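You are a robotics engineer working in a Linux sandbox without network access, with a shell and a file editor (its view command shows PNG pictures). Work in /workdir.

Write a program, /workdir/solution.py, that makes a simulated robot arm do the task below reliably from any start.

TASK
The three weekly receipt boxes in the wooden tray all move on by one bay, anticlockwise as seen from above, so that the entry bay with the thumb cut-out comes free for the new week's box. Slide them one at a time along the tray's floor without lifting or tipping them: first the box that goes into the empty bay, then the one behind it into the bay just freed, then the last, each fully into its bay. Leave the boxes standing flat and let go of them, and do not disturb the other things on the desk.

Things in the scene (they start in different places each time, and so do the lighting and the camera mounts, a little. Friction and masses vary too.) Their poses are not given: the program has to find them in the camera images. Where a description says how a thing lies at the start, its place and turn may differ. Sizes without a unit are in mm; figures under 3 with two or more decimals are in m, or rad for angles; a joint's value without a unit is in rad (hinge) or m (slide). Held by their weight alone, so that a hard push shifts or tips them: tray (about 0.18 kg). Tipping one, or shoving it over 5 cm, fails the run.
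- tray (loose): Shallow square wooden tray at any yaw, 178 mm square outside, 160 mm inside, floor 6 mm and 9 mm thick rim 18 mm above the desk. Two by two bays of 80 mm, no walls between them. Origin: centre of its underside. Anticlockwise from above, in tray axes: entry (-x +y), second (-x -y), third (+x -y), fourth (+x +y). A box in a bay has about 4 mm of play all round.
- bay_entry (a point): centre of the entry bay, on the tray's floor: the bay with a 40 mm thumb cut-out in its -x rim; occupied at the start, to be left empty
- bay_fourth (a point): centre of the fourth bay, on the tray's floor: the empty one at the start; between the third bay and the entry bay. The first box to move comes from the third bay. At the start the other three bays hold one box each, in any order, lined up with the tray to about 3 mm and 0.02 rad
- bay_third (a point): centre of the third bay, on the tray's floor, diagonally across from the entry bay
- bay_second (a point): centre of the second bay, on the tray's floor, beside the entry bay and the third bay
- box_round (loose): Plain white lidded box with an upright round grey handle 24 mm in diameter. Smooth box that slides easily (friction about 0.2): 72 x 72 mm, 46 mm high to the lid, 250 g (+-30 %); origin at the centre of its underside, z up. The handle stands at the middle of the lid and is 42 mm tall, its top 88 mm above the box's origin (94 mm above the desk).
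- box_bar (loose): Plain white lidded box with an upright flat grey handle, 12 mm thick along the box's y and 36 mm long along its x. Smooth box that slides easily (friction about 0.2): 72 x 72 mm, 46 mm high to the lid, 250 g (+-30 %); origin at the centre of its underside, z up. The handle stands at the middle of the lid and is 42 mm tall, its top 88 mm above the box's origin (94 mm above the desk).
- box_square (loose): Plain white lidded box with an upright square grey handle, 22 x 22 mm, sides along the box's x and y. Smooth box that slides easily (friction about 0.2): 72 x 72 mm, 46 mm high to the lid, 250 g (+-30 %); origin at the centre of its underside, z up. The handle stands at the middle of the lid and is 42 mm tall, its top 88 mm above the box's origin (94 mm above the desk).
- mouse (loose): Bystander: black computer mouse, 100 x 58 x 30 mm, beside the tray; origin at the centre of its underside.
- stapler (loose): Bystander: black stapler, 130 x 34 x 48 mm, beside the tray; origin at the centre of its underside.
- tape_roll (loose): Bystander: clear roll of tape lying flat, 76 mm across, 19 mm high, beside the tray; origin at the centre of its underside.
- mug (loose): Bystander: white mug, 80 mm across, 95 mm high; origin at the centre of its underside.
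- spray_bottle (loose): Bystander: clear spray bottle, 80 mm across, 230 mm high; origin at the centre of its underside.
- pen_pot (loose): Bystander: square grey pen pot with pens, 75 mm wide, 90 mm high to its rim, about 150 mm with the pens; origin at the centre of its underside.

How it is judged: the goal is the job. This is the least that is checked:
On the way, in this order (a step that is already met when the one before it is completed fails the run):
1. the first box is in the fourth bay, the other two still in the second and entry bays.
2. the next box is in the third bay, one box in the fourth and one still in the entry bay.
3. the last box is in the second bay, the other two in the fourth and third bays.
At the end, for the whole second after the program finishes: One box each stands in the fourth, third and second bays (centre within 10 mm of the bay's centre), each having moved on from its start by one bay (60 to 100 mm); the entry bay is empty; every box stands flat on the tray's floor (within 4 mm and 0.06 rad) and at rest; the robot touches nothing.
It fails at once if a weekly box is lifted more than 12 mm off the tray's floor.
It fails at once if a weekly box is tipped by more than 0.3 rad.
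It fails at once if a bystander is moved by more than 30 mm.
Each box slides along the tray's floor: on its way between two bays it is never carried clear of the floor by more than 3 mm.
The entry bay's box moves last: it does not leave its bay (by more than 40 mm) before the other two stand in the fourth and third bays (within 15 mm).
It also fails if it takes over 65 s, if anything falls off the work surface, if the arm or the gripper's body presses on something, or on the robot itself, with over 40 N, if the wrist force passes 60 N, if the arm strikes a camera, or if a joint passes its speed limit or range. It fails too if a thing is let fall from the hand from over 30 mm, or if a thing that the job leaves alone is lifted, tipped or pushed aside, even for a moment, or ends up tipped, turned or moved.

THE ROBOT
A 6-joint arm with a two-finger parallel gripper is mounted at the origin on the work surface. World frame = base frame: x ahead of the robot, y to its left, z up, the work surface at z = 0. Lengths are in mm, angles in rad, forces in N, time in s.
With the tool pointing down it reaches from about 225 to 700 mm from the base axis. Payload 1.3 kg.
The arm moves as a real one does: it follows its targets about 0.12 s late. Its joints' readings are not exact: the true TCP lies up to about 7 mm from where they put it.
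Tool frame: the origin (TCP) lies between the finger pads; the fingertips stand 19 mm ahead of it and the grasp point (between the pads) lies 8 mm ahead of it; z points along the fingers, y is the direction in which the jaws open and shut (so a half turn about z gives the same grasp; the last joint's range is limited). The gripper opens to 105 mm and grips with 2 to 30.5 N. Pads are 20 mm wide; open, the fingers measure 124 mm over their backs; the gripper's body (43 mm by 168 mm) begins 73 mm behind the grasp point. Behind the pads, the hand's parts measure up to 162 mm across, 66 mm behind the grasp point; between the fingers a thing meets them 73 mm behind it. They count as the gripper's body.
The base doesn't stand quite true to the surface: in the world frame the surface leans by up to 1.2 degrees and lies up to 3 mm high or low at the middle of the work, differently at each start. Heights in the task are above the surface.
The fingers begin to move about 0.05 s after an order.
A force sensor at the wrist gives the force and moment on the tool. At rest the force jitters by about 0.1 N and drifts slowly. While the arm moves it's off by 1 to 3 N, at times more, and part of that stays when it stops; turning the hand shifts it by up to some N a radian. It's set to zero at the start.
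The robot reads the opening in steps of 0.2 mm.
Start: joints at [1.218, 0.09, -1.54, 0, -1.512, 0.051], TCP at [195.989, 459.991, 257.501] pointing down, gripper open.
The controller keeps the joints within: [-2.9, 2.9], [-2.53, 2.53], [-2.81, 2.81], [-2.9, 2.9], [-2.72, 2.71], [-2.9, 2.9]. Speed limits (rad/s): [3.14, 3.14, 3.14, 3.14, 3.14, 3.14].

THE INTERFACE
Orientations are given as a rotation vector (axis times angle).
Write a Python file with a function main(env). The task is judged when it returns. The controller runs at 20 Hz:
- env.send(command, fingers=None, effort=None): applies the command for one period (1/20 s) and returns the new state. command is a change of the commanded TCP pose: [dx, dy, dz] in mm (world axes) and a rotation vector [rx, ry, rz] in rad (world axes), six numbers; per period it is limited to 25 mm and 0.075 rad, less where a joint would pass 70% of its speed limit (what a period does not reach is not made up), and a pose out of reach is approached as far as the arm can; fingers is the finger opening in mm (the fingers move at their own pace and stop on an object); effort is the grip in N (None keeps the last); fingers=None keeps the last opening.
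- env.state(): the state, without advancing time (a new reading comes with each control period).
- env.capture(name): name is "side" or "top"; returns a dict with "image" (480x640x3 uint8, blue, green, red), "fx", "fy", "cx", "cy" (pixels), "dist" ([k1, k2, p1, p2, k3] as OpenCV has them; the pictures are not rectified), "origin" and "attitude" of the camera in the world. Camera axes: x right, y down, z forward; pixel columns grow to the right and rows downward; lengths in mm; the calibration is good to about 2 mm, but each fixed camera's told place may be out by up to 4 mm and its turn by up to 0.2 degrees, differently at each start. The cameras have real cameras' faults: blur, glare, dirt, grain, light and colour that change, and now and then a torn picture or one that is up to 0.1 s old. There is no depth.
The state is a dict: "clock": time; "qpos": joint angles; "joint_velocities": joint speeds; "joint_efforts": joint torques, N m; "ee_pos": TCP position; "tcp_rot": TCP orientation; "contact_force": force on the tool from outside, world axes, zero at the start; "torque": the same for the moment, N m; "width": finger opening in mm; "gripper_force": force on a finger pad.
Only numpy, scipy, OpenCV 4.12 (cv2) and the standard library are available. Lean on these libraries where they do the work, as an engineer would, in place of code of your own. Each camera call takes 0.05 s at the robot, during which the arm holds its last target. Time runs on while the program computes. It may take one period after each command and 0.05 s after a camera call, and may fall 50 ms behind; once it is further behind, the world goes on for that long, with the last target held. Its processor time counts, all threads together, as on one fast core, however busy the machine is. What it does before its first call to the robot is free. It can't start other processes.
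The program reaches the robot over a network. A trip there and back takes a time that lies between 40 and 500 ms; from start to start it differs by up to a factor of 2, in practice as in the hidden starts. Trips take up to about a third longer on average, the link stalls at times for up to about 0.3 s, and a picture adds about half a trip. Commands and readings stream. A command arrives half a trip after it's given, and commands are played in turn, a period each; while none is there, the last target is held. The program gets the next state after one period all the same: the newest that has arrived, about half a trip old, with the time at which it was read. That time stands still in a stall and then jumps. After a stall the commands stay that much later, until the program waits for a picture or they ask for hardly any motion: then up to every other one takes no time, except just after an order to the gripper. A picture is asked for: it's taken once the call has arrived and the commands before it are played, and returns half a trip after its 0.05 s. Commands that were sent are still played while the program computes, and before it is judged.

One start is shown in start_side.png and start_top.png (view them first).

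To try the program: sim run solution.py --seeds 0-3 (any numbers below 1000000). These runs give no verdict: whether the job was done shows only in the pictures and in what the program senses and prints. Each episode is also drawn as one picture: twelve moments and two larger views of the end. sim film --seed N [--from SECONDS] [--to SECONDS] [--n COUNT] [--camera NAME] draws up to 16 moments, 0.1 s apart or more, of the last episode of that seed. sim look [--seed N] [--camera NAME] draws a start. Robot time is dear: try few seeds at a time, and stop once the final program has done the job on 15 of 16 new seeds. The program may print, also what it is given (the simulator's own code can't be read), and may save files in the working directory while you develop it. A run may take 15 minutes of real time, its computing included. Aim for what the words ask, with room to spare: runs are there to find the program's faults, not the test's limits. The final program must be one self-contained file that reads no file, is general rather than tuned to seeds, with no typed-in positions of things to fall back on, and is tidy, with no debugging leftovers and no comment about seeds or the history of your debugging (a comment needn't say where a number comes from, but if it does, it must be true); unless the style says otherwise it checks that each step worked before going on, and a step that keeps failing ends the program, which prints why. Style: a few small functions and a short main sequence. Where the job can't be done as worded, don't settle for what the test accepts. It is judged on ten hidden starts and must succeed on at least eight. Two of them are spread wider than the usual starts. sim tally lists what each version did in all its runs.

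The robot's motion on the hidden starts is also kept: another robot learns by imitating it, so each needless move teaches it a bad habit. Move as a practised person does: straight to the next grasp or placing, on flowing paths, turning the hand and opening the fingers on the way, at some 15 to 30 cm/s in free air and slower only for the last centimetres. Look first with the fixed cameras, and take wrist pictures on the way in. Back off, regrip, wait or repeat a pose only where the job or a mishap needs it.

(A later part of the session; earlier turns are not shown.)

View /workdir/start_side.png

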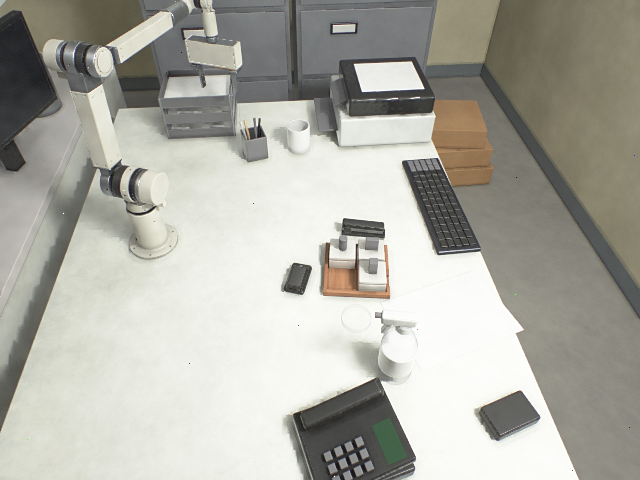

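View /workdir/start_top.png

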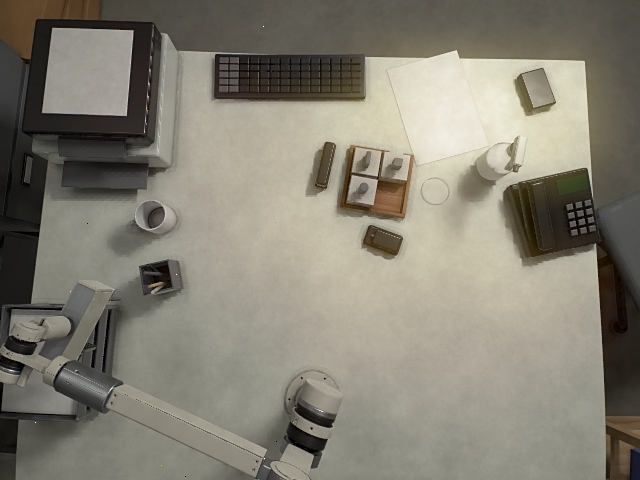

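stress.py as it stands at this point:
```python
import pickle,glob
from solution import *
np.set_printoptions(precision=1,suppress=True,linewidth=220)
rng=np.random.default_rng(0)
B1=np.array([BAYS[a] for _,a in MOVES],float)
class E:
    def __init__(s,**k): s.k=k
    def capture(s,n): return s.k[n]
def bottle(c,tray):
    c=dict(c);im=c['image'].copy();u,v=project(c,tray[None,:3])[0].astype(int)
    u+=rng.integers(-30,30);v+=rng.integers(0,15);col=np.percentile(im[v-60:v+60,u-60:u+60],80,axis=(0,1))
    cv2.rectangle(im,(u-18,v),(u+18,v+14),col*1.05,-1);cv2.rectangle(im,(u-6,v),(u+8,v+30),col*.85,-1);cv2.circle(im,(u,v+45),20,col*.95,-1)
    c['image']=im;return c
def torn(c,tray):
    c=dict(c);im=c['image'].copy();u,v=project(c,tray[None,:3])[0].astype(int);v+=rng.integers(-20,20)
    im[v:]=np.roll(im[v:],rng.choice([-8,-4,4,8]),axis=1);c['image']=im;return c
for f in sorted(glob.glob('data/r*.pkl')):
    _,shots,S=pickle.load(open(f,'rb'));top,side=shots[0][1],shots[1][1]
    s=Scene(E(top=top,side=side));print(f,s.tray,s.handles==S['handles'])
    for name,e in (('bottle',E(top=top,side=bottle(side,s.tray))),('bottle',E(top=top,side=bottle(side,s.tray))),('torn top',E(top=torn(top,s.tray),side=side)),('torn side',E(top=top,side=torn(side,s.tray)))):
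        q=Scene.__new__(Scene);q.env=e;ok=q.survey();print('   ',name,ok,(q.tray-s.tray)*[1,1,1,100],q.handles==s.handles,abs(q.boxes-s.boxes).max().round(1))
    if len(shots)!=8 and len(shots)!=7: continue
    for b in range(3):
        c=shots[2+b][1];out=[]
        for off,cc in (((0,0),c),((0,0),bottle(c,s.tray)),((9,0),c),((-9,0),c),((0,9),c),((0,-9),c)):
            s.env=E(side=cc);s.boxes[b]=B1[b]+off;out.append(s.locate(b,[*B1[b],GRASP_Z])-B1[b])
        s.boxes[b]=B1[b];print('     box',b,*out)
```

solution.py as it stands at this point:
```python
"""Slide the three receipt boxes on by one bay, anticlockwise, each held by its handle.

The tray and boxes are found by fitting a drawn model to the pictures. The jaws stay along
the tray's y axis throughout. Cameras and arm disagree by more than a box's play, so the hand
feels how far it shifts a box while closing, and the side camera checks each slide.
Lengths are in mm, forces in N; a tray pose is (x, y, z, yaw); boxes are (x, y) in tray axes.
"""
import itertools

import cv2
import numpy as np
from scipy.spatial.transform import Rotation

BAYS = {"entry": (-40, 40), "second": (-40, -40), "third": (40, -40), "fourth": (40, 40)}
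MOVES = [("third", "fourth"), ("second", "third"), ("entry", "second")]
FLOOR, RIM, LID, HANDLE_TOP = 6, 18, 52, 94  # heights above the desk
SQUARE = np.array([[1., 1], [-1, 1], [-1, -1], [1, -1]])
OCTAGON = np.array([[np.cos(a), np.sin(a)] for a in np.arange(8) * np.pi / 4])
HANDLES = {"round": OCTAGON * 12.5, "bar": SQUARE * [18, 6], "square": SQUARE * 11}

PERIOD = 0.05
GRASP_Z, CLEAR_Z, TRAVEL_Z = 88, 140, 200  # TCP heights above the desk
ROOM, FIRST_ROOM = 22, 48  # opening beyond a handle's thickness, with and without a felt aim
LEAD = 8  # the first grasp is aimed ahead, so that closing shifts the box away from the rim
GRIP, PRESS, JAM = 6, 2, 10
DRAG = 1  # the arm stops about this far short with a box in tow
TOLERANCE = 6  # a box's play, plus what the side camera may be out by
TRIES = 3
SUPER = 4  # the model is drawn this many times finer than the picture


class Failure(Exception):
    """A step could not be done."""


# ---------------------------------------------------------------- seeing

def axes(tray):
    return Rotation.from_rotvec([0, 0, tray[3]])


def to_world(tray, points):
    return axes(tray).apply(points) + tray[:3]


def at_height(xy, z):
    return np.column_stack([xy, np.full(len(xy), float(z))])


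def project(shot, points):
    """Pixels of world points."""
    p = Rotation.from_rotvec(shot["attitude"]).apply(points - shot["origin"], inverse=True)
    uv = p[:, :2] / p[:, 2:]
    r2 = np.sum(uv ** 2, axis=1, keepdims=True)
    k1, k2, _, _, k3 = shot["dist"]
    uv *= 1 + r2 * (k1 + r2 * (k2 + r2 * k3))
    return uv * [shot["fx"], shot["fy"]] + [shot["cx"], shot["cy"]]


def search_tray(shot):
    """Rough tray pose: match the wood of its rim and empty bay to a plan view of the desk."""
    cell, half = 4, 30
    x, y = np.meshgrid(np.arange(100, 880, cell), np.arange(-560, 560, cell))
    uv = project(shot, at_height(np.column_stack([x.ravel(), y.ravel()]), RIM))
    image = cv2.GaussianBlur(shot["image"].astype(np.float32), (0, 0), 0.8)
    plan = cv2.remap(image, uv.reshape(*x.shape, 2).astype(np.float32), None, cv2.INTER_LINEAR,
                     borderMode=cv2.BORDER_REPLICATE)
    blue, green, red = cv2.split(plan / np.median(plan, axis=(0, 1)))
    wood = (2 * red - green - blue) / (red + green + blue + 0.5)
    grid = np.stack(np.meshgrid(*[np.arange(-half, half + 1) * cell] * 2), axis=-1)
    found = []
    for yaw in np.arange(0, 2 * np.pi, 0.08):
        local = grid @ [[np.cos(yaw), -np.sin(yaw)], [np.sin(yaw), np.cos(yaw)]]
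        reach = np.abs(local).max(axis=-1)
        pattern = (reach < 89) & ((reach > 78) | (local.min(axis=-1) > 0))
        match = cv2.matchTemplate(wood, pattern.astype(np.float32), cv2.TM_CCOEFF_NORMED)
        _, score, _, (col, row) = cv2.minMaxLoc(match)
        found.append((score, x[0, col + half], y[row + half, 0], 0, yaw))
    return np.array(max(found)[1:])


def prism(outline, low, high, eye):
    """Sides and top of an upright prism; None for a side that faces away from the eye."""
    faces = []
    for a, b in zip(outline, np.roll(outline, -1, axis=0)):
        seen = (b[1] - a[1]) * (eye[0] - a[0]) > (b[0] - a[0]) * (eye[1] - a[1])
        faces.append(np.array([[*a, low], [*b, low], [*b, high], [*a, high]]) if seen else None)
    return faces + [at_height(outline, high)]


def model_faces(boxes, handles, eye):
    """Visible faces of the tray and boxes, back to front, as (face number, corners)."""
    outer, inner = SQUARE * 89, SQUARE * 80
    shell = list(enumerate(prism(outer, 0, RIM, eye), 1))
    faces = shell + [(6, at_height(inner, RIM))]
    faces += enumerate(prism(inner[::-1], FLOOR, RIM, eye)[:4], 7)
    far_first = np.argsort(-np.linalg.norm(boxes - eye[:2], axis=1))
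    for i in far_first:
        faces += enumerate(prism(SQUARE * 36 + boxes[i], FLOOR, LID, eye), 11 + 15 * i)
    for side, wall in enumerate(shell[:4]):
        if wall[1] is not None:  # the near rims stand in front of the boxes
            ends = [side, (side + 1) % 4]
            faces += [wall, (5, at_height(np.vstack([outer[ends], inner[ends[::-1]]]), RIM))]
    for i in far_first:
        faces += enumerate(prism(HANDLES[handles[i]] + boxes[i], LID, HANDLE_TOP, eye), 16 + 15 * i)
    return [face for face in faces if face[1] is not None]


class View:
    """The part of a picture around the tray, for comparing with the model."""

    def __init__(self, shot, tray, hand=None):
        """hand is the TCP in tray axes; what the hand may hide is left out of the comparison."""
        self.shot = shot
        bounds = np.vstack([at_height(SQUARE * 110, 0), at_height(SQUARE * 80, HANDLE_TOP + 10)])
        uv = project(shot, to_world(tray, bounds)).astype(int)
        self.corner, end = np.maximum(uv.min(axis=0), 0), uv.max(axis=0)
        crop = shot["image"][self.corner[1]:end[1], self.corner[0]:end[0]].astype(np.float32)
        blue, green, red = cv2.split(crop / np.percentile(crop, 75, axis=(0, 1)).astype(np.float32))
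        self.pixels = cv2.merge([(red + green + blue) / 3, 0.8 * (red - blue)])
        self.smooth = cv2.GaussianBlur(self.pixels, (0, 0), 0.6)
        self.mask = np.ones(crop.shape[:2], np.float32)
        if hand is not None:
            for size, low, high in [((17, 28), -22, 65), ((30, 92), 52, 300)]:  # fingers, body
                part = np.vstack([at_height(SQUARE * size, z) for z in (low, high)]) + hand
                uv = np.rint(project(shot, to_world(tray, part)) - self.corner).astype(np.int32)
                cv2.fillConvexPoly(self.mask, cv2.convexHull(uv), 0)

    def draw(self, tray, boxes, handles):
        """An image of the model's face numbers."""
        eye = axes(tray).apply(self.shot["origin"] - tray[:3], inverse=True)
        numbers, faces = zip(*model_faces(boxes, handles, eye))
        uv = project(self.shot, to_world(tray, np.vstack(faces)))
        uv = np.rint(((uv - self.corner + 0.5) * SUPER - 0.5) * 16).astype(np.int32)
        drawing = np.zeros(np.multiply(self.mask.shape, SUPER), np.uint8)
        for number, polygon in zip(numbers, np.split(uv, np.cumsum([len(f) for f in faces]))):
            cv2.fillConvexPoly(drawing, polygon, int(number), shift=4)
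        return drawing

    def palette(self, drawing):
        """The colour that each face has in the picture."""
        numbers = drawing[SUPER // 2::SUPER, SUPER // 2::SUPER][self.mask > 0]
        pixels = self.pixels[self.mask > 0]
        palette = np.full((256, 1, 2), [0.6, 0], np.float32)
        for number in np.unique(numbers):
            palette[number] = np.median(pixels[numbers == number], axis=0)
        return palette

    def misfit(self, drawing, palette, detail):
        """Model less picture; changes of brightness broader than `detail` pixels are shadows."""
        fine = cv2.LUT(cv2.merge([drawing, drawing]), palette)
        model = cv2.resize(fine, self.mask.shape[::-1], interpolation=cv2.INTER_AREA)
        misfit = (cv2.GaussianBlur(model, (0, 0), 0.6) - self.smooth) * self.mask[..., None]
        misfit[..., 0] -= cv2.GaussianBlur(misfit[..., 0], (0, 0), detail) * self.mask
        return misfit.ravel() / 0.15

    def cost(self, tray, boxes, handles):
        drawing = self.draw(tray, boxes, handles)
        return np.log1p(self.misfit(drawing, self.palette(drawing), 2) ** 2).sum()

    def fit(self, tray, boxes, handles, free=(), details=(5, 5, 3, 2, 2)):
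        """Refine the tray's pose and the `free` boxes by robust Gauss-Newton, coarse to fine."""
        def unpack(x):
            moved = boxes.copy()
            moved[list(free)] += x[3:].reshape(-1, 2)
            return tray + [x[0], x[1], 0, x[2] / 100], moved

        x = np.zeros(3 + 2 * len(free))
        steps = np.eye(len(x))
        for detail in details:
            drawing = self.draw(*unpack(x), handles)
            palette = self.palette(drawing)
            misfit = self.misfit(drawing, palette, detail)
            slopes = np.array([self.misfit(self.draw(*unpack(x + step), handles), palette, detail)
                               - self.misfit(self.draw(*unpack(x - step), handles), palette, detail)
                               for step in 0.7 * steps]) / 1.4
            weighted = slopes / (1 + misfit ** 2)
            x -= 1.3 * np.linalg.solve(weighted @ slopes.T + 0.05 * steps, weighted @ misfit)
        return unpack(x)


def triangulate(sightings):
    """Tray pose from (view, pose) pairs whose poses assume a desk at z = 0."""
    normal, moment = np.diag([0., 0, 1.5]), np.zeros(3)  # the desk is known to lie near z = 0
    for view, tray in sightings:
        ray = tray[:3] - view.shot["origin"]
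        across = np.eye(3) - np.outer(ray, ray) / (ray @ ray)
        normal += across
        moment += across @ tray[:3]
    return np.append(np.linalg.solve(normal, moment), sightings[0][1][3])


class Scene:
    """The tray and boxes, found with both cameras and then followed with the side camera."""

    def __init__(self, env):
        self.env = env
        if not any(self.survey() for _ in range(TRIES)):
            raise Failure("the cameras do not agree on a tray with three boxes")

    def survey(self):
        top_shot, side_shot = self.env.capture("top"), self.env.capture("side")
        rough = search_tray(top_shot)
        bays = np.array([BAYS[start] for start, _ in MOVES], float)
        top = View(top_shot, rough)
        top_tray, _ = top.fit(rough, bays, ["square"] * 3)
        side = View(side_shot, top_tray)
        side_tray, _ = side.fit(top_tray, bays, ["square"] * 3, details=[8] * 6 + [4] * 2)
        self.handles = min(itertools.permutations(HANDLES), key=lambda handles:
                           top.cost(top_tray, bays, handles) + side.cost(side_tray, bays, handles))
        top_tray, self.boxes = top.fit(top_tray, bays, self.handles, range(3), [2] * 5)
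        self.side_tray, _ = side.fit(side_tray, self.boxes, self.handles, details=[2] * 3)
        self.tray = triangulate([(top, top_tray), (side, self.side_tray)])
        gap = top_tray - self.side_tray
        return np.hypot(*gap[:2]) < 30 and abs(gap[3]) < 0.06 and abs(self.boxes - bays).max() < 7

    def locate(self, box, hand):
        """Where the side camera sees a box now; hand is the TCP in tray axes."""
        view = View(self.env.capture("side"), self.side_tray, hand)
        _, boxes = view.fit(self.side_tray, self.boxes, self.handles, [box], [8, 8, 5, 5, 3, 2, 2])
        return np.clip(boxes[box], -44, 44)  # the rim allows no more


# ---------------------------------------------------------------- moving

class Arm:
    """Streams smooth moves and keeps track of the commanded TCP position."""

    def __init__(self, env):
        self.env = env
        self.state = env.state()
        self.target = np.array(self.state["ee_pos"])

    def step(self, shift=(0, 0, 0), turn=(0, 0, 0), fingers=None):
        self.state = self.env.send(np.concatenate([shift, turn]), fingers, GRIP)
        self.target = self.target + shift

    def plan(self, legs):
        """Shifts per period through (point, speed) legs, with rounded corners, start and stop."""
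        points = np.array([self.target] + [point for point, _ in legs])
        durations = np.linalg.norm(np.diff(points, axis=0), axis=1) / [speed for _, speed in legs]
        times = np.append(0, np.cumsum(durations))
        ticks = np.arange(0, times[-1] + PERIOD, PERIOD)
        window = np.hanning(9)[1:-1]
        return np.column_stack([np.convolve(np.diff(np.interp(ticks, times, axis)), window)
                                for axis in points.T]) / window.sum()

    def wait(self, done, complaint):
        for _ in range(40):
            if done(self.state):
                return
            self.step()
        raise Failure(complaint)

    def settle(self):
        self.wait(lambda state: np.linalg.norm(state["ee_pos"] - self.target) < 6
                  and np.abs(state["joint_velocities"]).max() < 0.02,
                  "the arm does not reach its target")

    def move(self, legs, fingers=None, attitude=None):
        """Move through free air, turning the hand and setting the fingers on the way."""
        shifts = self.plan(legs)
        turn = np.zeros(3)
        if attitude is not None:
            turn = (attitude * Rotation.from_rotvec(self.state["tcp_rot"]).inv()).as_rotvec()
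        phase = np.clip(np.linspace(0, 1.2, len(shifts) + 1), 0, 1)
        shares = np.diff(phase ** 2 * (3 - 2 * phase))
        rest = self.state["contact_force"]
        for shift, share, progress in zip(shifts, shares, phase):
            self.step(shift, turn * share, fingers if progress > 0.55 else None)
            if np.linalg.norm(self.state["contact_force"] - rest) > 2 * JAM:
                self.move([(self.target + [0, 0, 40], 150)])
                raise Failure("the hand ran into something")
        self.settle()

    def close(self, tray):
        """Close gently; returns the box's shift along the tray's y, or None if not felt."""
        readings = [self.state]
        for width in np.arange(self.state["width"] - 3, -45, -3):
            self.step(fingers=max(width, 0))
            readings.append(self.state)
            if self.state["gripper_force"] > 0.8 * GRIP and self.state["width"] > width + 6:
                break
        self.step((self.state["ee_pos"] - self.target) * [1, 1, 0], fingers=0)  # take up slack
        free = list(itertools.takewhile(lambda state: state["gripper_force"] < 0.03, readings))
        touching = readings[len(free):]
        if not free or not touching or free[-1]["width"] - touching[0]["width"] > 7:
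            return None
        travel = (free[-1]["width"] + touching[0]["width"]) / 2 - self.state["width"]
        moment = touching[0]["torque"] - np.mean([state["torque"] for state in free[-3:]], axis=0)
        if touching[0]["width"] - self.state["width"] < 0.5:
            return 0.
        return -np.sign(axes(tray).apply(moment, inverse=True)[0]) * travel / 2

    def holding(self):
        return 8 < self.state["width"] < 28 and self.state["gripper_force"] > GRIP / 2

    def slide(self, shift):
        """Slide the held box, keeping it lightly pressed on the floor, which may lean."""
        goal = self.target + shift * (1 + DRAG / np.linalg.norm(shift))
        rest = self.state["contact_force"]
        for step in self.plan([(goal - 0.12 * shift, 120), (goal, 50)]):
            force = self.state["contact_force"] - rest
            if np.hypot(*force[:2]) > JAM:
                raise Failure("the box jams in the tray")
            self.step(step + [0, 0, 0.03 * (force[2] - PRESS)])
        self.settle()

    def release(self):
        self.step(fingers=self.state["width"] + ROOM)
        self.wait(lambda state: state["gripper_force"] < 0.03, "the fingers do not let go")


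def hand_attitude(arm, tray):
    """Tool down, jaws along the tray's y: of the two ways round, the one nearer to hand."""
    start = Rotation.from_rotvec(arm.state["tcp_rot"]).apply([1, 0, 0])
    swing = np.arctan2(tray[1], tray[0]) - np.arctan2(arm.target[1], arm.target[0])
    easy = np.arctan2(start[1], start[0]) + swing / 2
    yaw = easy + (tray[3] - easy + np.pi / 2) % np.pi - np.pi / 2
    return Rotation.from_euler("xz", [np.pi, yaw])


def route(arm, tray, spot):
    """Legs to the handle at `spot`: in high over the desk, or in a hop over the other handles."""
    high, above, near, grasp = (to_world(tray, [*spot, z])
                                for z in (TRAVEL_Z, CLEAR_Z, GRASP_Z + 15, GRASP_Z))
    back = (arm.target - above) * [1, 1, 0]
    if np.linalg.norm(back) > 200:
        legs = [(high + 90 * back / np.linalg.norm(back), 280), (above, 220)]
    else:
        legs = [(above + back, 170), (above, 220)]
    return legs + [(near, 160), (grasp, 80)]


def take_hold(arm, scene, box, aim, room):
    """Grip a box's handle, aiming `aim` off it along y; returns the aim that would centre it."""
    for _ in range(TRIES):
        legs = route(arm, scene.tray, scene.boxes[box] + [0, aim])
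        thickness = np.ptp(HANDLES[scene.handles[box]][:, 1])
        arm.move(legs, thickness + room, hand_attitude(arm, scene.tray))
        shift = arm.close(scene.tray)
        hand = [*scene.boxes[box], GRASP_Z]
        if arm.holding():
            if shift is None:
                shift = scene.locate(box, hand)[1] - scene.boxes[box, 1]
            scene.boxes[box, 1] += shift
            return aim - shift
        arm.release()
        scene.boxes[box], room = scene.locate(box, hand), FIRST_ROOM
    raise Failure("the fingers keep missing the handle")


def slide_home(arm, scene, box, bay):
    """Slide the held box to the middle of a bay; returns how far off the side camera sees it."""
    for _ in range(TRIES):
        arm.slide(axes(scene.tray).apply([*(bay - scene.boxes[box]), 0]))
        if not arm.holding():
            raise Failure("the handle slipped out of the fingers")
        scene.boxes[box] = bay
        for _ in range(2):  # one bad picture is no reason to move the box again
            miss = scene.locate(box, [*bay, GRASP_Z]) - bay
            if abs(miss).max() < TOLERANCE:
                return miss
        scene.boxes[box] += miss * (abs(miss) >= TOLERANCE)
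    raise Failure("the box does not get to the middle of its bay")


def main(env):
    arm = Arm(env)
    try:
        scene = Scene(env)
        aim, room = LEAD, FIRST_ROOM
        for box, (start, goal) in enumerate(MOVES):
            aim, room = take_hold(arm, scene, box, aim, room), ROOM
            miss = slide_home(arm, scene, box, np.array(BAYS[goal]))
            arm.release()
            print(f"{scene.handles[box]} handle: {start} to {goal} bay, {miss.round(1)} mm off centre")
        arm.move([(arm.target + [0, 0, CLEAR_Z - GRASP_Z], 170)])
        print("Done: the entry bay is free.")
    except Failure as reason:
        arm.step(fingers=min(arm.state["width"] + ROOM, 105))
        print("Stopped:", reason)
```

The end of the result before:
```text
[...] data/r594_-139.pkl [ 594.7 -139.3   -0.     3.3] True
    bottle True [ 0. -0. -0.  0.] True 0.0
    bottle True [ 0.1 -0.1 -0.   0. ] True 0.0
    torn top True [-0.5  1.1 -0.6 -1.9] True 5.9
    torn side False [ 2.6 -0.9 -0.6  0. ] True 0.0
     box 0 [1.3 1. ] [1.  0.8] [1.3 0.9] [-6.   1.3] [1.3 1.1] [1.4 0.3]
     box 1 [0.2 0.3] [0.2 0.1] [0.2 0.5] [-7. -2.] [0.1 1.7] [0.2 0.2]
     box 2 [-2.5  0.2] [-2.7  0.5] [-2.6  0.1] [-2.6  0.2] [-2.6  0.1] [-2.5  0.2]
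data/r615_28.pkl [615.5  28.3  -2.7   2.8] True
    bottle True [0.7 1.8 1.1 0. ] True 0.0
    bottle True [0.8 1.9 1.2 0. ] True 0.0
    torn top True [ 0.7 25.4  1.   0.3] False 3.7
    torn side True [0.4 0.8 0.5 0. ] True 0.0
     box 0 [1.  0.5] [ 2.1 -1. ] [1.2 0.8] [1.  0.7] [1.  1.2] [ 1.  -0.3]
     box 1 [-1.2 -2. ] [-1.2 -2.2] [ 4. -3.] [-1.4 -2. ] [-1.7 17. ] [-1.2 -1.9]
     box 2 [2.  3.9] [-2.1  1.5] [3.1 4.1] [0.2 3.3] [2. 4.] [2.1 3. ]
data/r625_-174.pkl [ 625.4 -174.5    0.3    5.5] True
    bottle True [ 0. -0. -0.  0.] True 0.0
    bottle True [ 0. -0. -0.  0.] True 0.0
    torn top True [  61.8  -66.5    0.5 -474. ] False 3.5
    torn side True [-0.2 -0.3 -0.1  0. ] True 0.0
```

```bash
cd /workdir; python3 - <<'E'
s=open('solution.py').read()
def rep(a,b):
    global s
    assert s.count(a)==1,a
    s=s.replace(a,b)
rep('(0, 0), 0.6) - self','(0, 0), 0.55) - self')
rep('/ 0.15','/ 0.12')
rep('SQUARE * 36 ','SQUARE * 35.7 ') if 0 else None
rep('''def search_tray(shot):''','''def steady_shot(env, name):
    """The median of three pictures, which drops a torn one."""
    shots = [env.capture(name) for _ in range(3)]
    return {**shots[0], "image": np.sort([shot["image"] for shot in shots], axis=0)[1]}


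def search_tray(shot):''')
rep('self.env.capture("top"), self.env.capture("side")','steady_shot(self.env, "top"), steady_shot(self.env, "side")')
rep('''        _, boxes = view.fit(self.side_tray, self.boxes, self.handles, [box], [8, 8, 5, 5, 3, 2, 2])
''','''        only = np.eye(3)[:, [box]]
        guesses = [self.boxes + only * way * far for way in np.eye(2) for far in range(-12, 13, 4)]
        guess = min(guesses, key=lambda boxes: view.cost(self.side_tray, boxes, self.handles))
        _, boxes = view.fit(self.side_tray, guess, self.handles, [box], [3, 3, 2, 2])
''')
open('solution.py','w').write(s)
E
sed -i 's/^    for name,e in/    for name,e in [] and /' stress.py; time python3 stress.py
```

```text
data/r474_-130.pkl [ 475.  -129.9    0.2    3.7] True
     box 0 [2.9 1.3] [2.8 0.6] [2.6 1.2] [2.6 1.1] [2.6 1.2] [2.4 1.2]
     box 1 [1.2 2.1] [0.9 1.8] [1.6 1.7] [0.5 2. ] [0.5 2.3] [0.8 2.4]
     box 2 [-0.3  0.7] [-1.6  1.3] [-0.2  0.7] [-0.3  0.8] [-0.   0.8] [-0.2  0.8]
data/r483_-140.pkl [ 483.5 -140.1    0.5    5.2] True
     box 0 [ 2.1 -1.5] [ 2.  -1.8] [ 2.2 -1.9] [ 1.6 -1.4] [ 1.5 -1.5] [ 1.8 -1.6]
     box 1 [0.3 0.1] [1.1 0.2] [ 1.9 -0.2] [ 0.6 -0.2] [ 1.2 -0.1] [ 0.7 -0.1]
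     box 2 [2.6 0.5] [2.7 0.4] [3.1 0.5] [2.7 0.3] [2.2 0.3] [2.3 0.3]
data/r515_54.pkl [515.3  55.3   0.3   3.4] True
     box 0 [0.9 2.7] [-0.4  4. ] [1.1 2.9] [0.7 2.8] [0.9 2.4] [1.4 3.2]
     box 1 [ 1.7 -2.4] [-0.2 -4. ] [2.  3.4] [ 0.6 -3.1] [ 1.7 -3.2] [ 1.3 -4. ]
     box 2 [1.8 1. ] [2.1 0.1] [1.8 0.9] [1.8 0.9] [1.8 1. ] [1.8 1.1]
data/r536_137.pkl [536.1 138.1   0.2   5.2] True
     box 0 [4. 0.] [3.1 0.3] [ 4. -0.] [ 3.7 -0. ] [3.5 0.5] [3.6 0.1]
     box 1 [0.1 0.1] [-0.7 -0.1] [0.2 0.2] [ 0.2 -0.1] [ 0.3 -0. ] [ 0.2 -0. ]
     box 2 [0.1 0. ] [-1.1 -0.2] [0.1 0.1] [-0. -0.] [-0.   0.1] [0.  0.2]
data/r542_-123.pkl [ 542.1 -123.3    0.4    1. ] True
     box 0 [-0.8 -0.8] [ 0.7 -0.5] [-0.8 -0.8] [-0.9 -0.9] [-0.8 -0.7] [-0.8 -0.7]
     box 1 [-1.5  0.6] [-1.4 -1.4] [-1.4  1.4] [-1.3  1.2] [-1.2  1.9] [-1.7 -1.2]
     box 2 [-1.6  2.8] [-2.  -0.6] [-2.2  2. ] [-2.1  2.2] [-2.   2.8] [-1.4  2.7]
data/r547_194.pkl [547.7 195.1  -0.5   3.5] True
     box 0 [3.1 3. ] [-1.   1.5] [3.2 2.7] [3.  2.7] [3.2 3.5] [3.1 2.7]
     box 1 [ 0.7 -0.3] [0.8 1.1] [ 0.3 -0.4] [0.7 0.1] [0.7 0.8] [ 0.6 -0.3]
     box 2 [1.6 2.8] [1.7 3.6] [1.1 0.7] [1.5 1. ] [1.6 1. ] [1.3 2.5]
data/r594_-139.pkl [ 594.7 -139.3   -0.     3.3] True
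     box 0 [1.2 0.8] [0.7 0.7] [1.4 0.9] [1.4 0.8] [1.2 0.7] [1.2 0.9]
     box 1 [0.2 2.6] [0.5 3.1] [0.2 0.3] [0.1 1. ] [0.3 2.7] [0.3 2.8]
     box 2 [-2.4  0.3] [-2.1  0.5] [-2.4  0.3] [-2.4  0.4] [-2.4  0.3] [-2.4  0.3]
data/r615_28.pkl [615.5  28.5  -2.6   2.8] True
     box 0 [0.9 0.4] [ 1.5 -0.7] [0.9 0.4] [0.8 0.6] [0.9 0.8] [0.9 1.1]
     box 1 [-0.9 -1.5] [-1.1 -2.2] [-1.2 -1.5] [-1.1 -1.4] [-1.  -1.5] [-1.  -1.3]
     box 2 [2.  3.5] [2.2 3.5] [2.  2.7] [1.6 2.8] [1.9 3.9] [1.9 3.3]
data/r625_-174.pkl [ 625.2 -174.5    0.3    5.5] True

real	0m11.554s
user	0m12.079s
sys	0m0.051s
```

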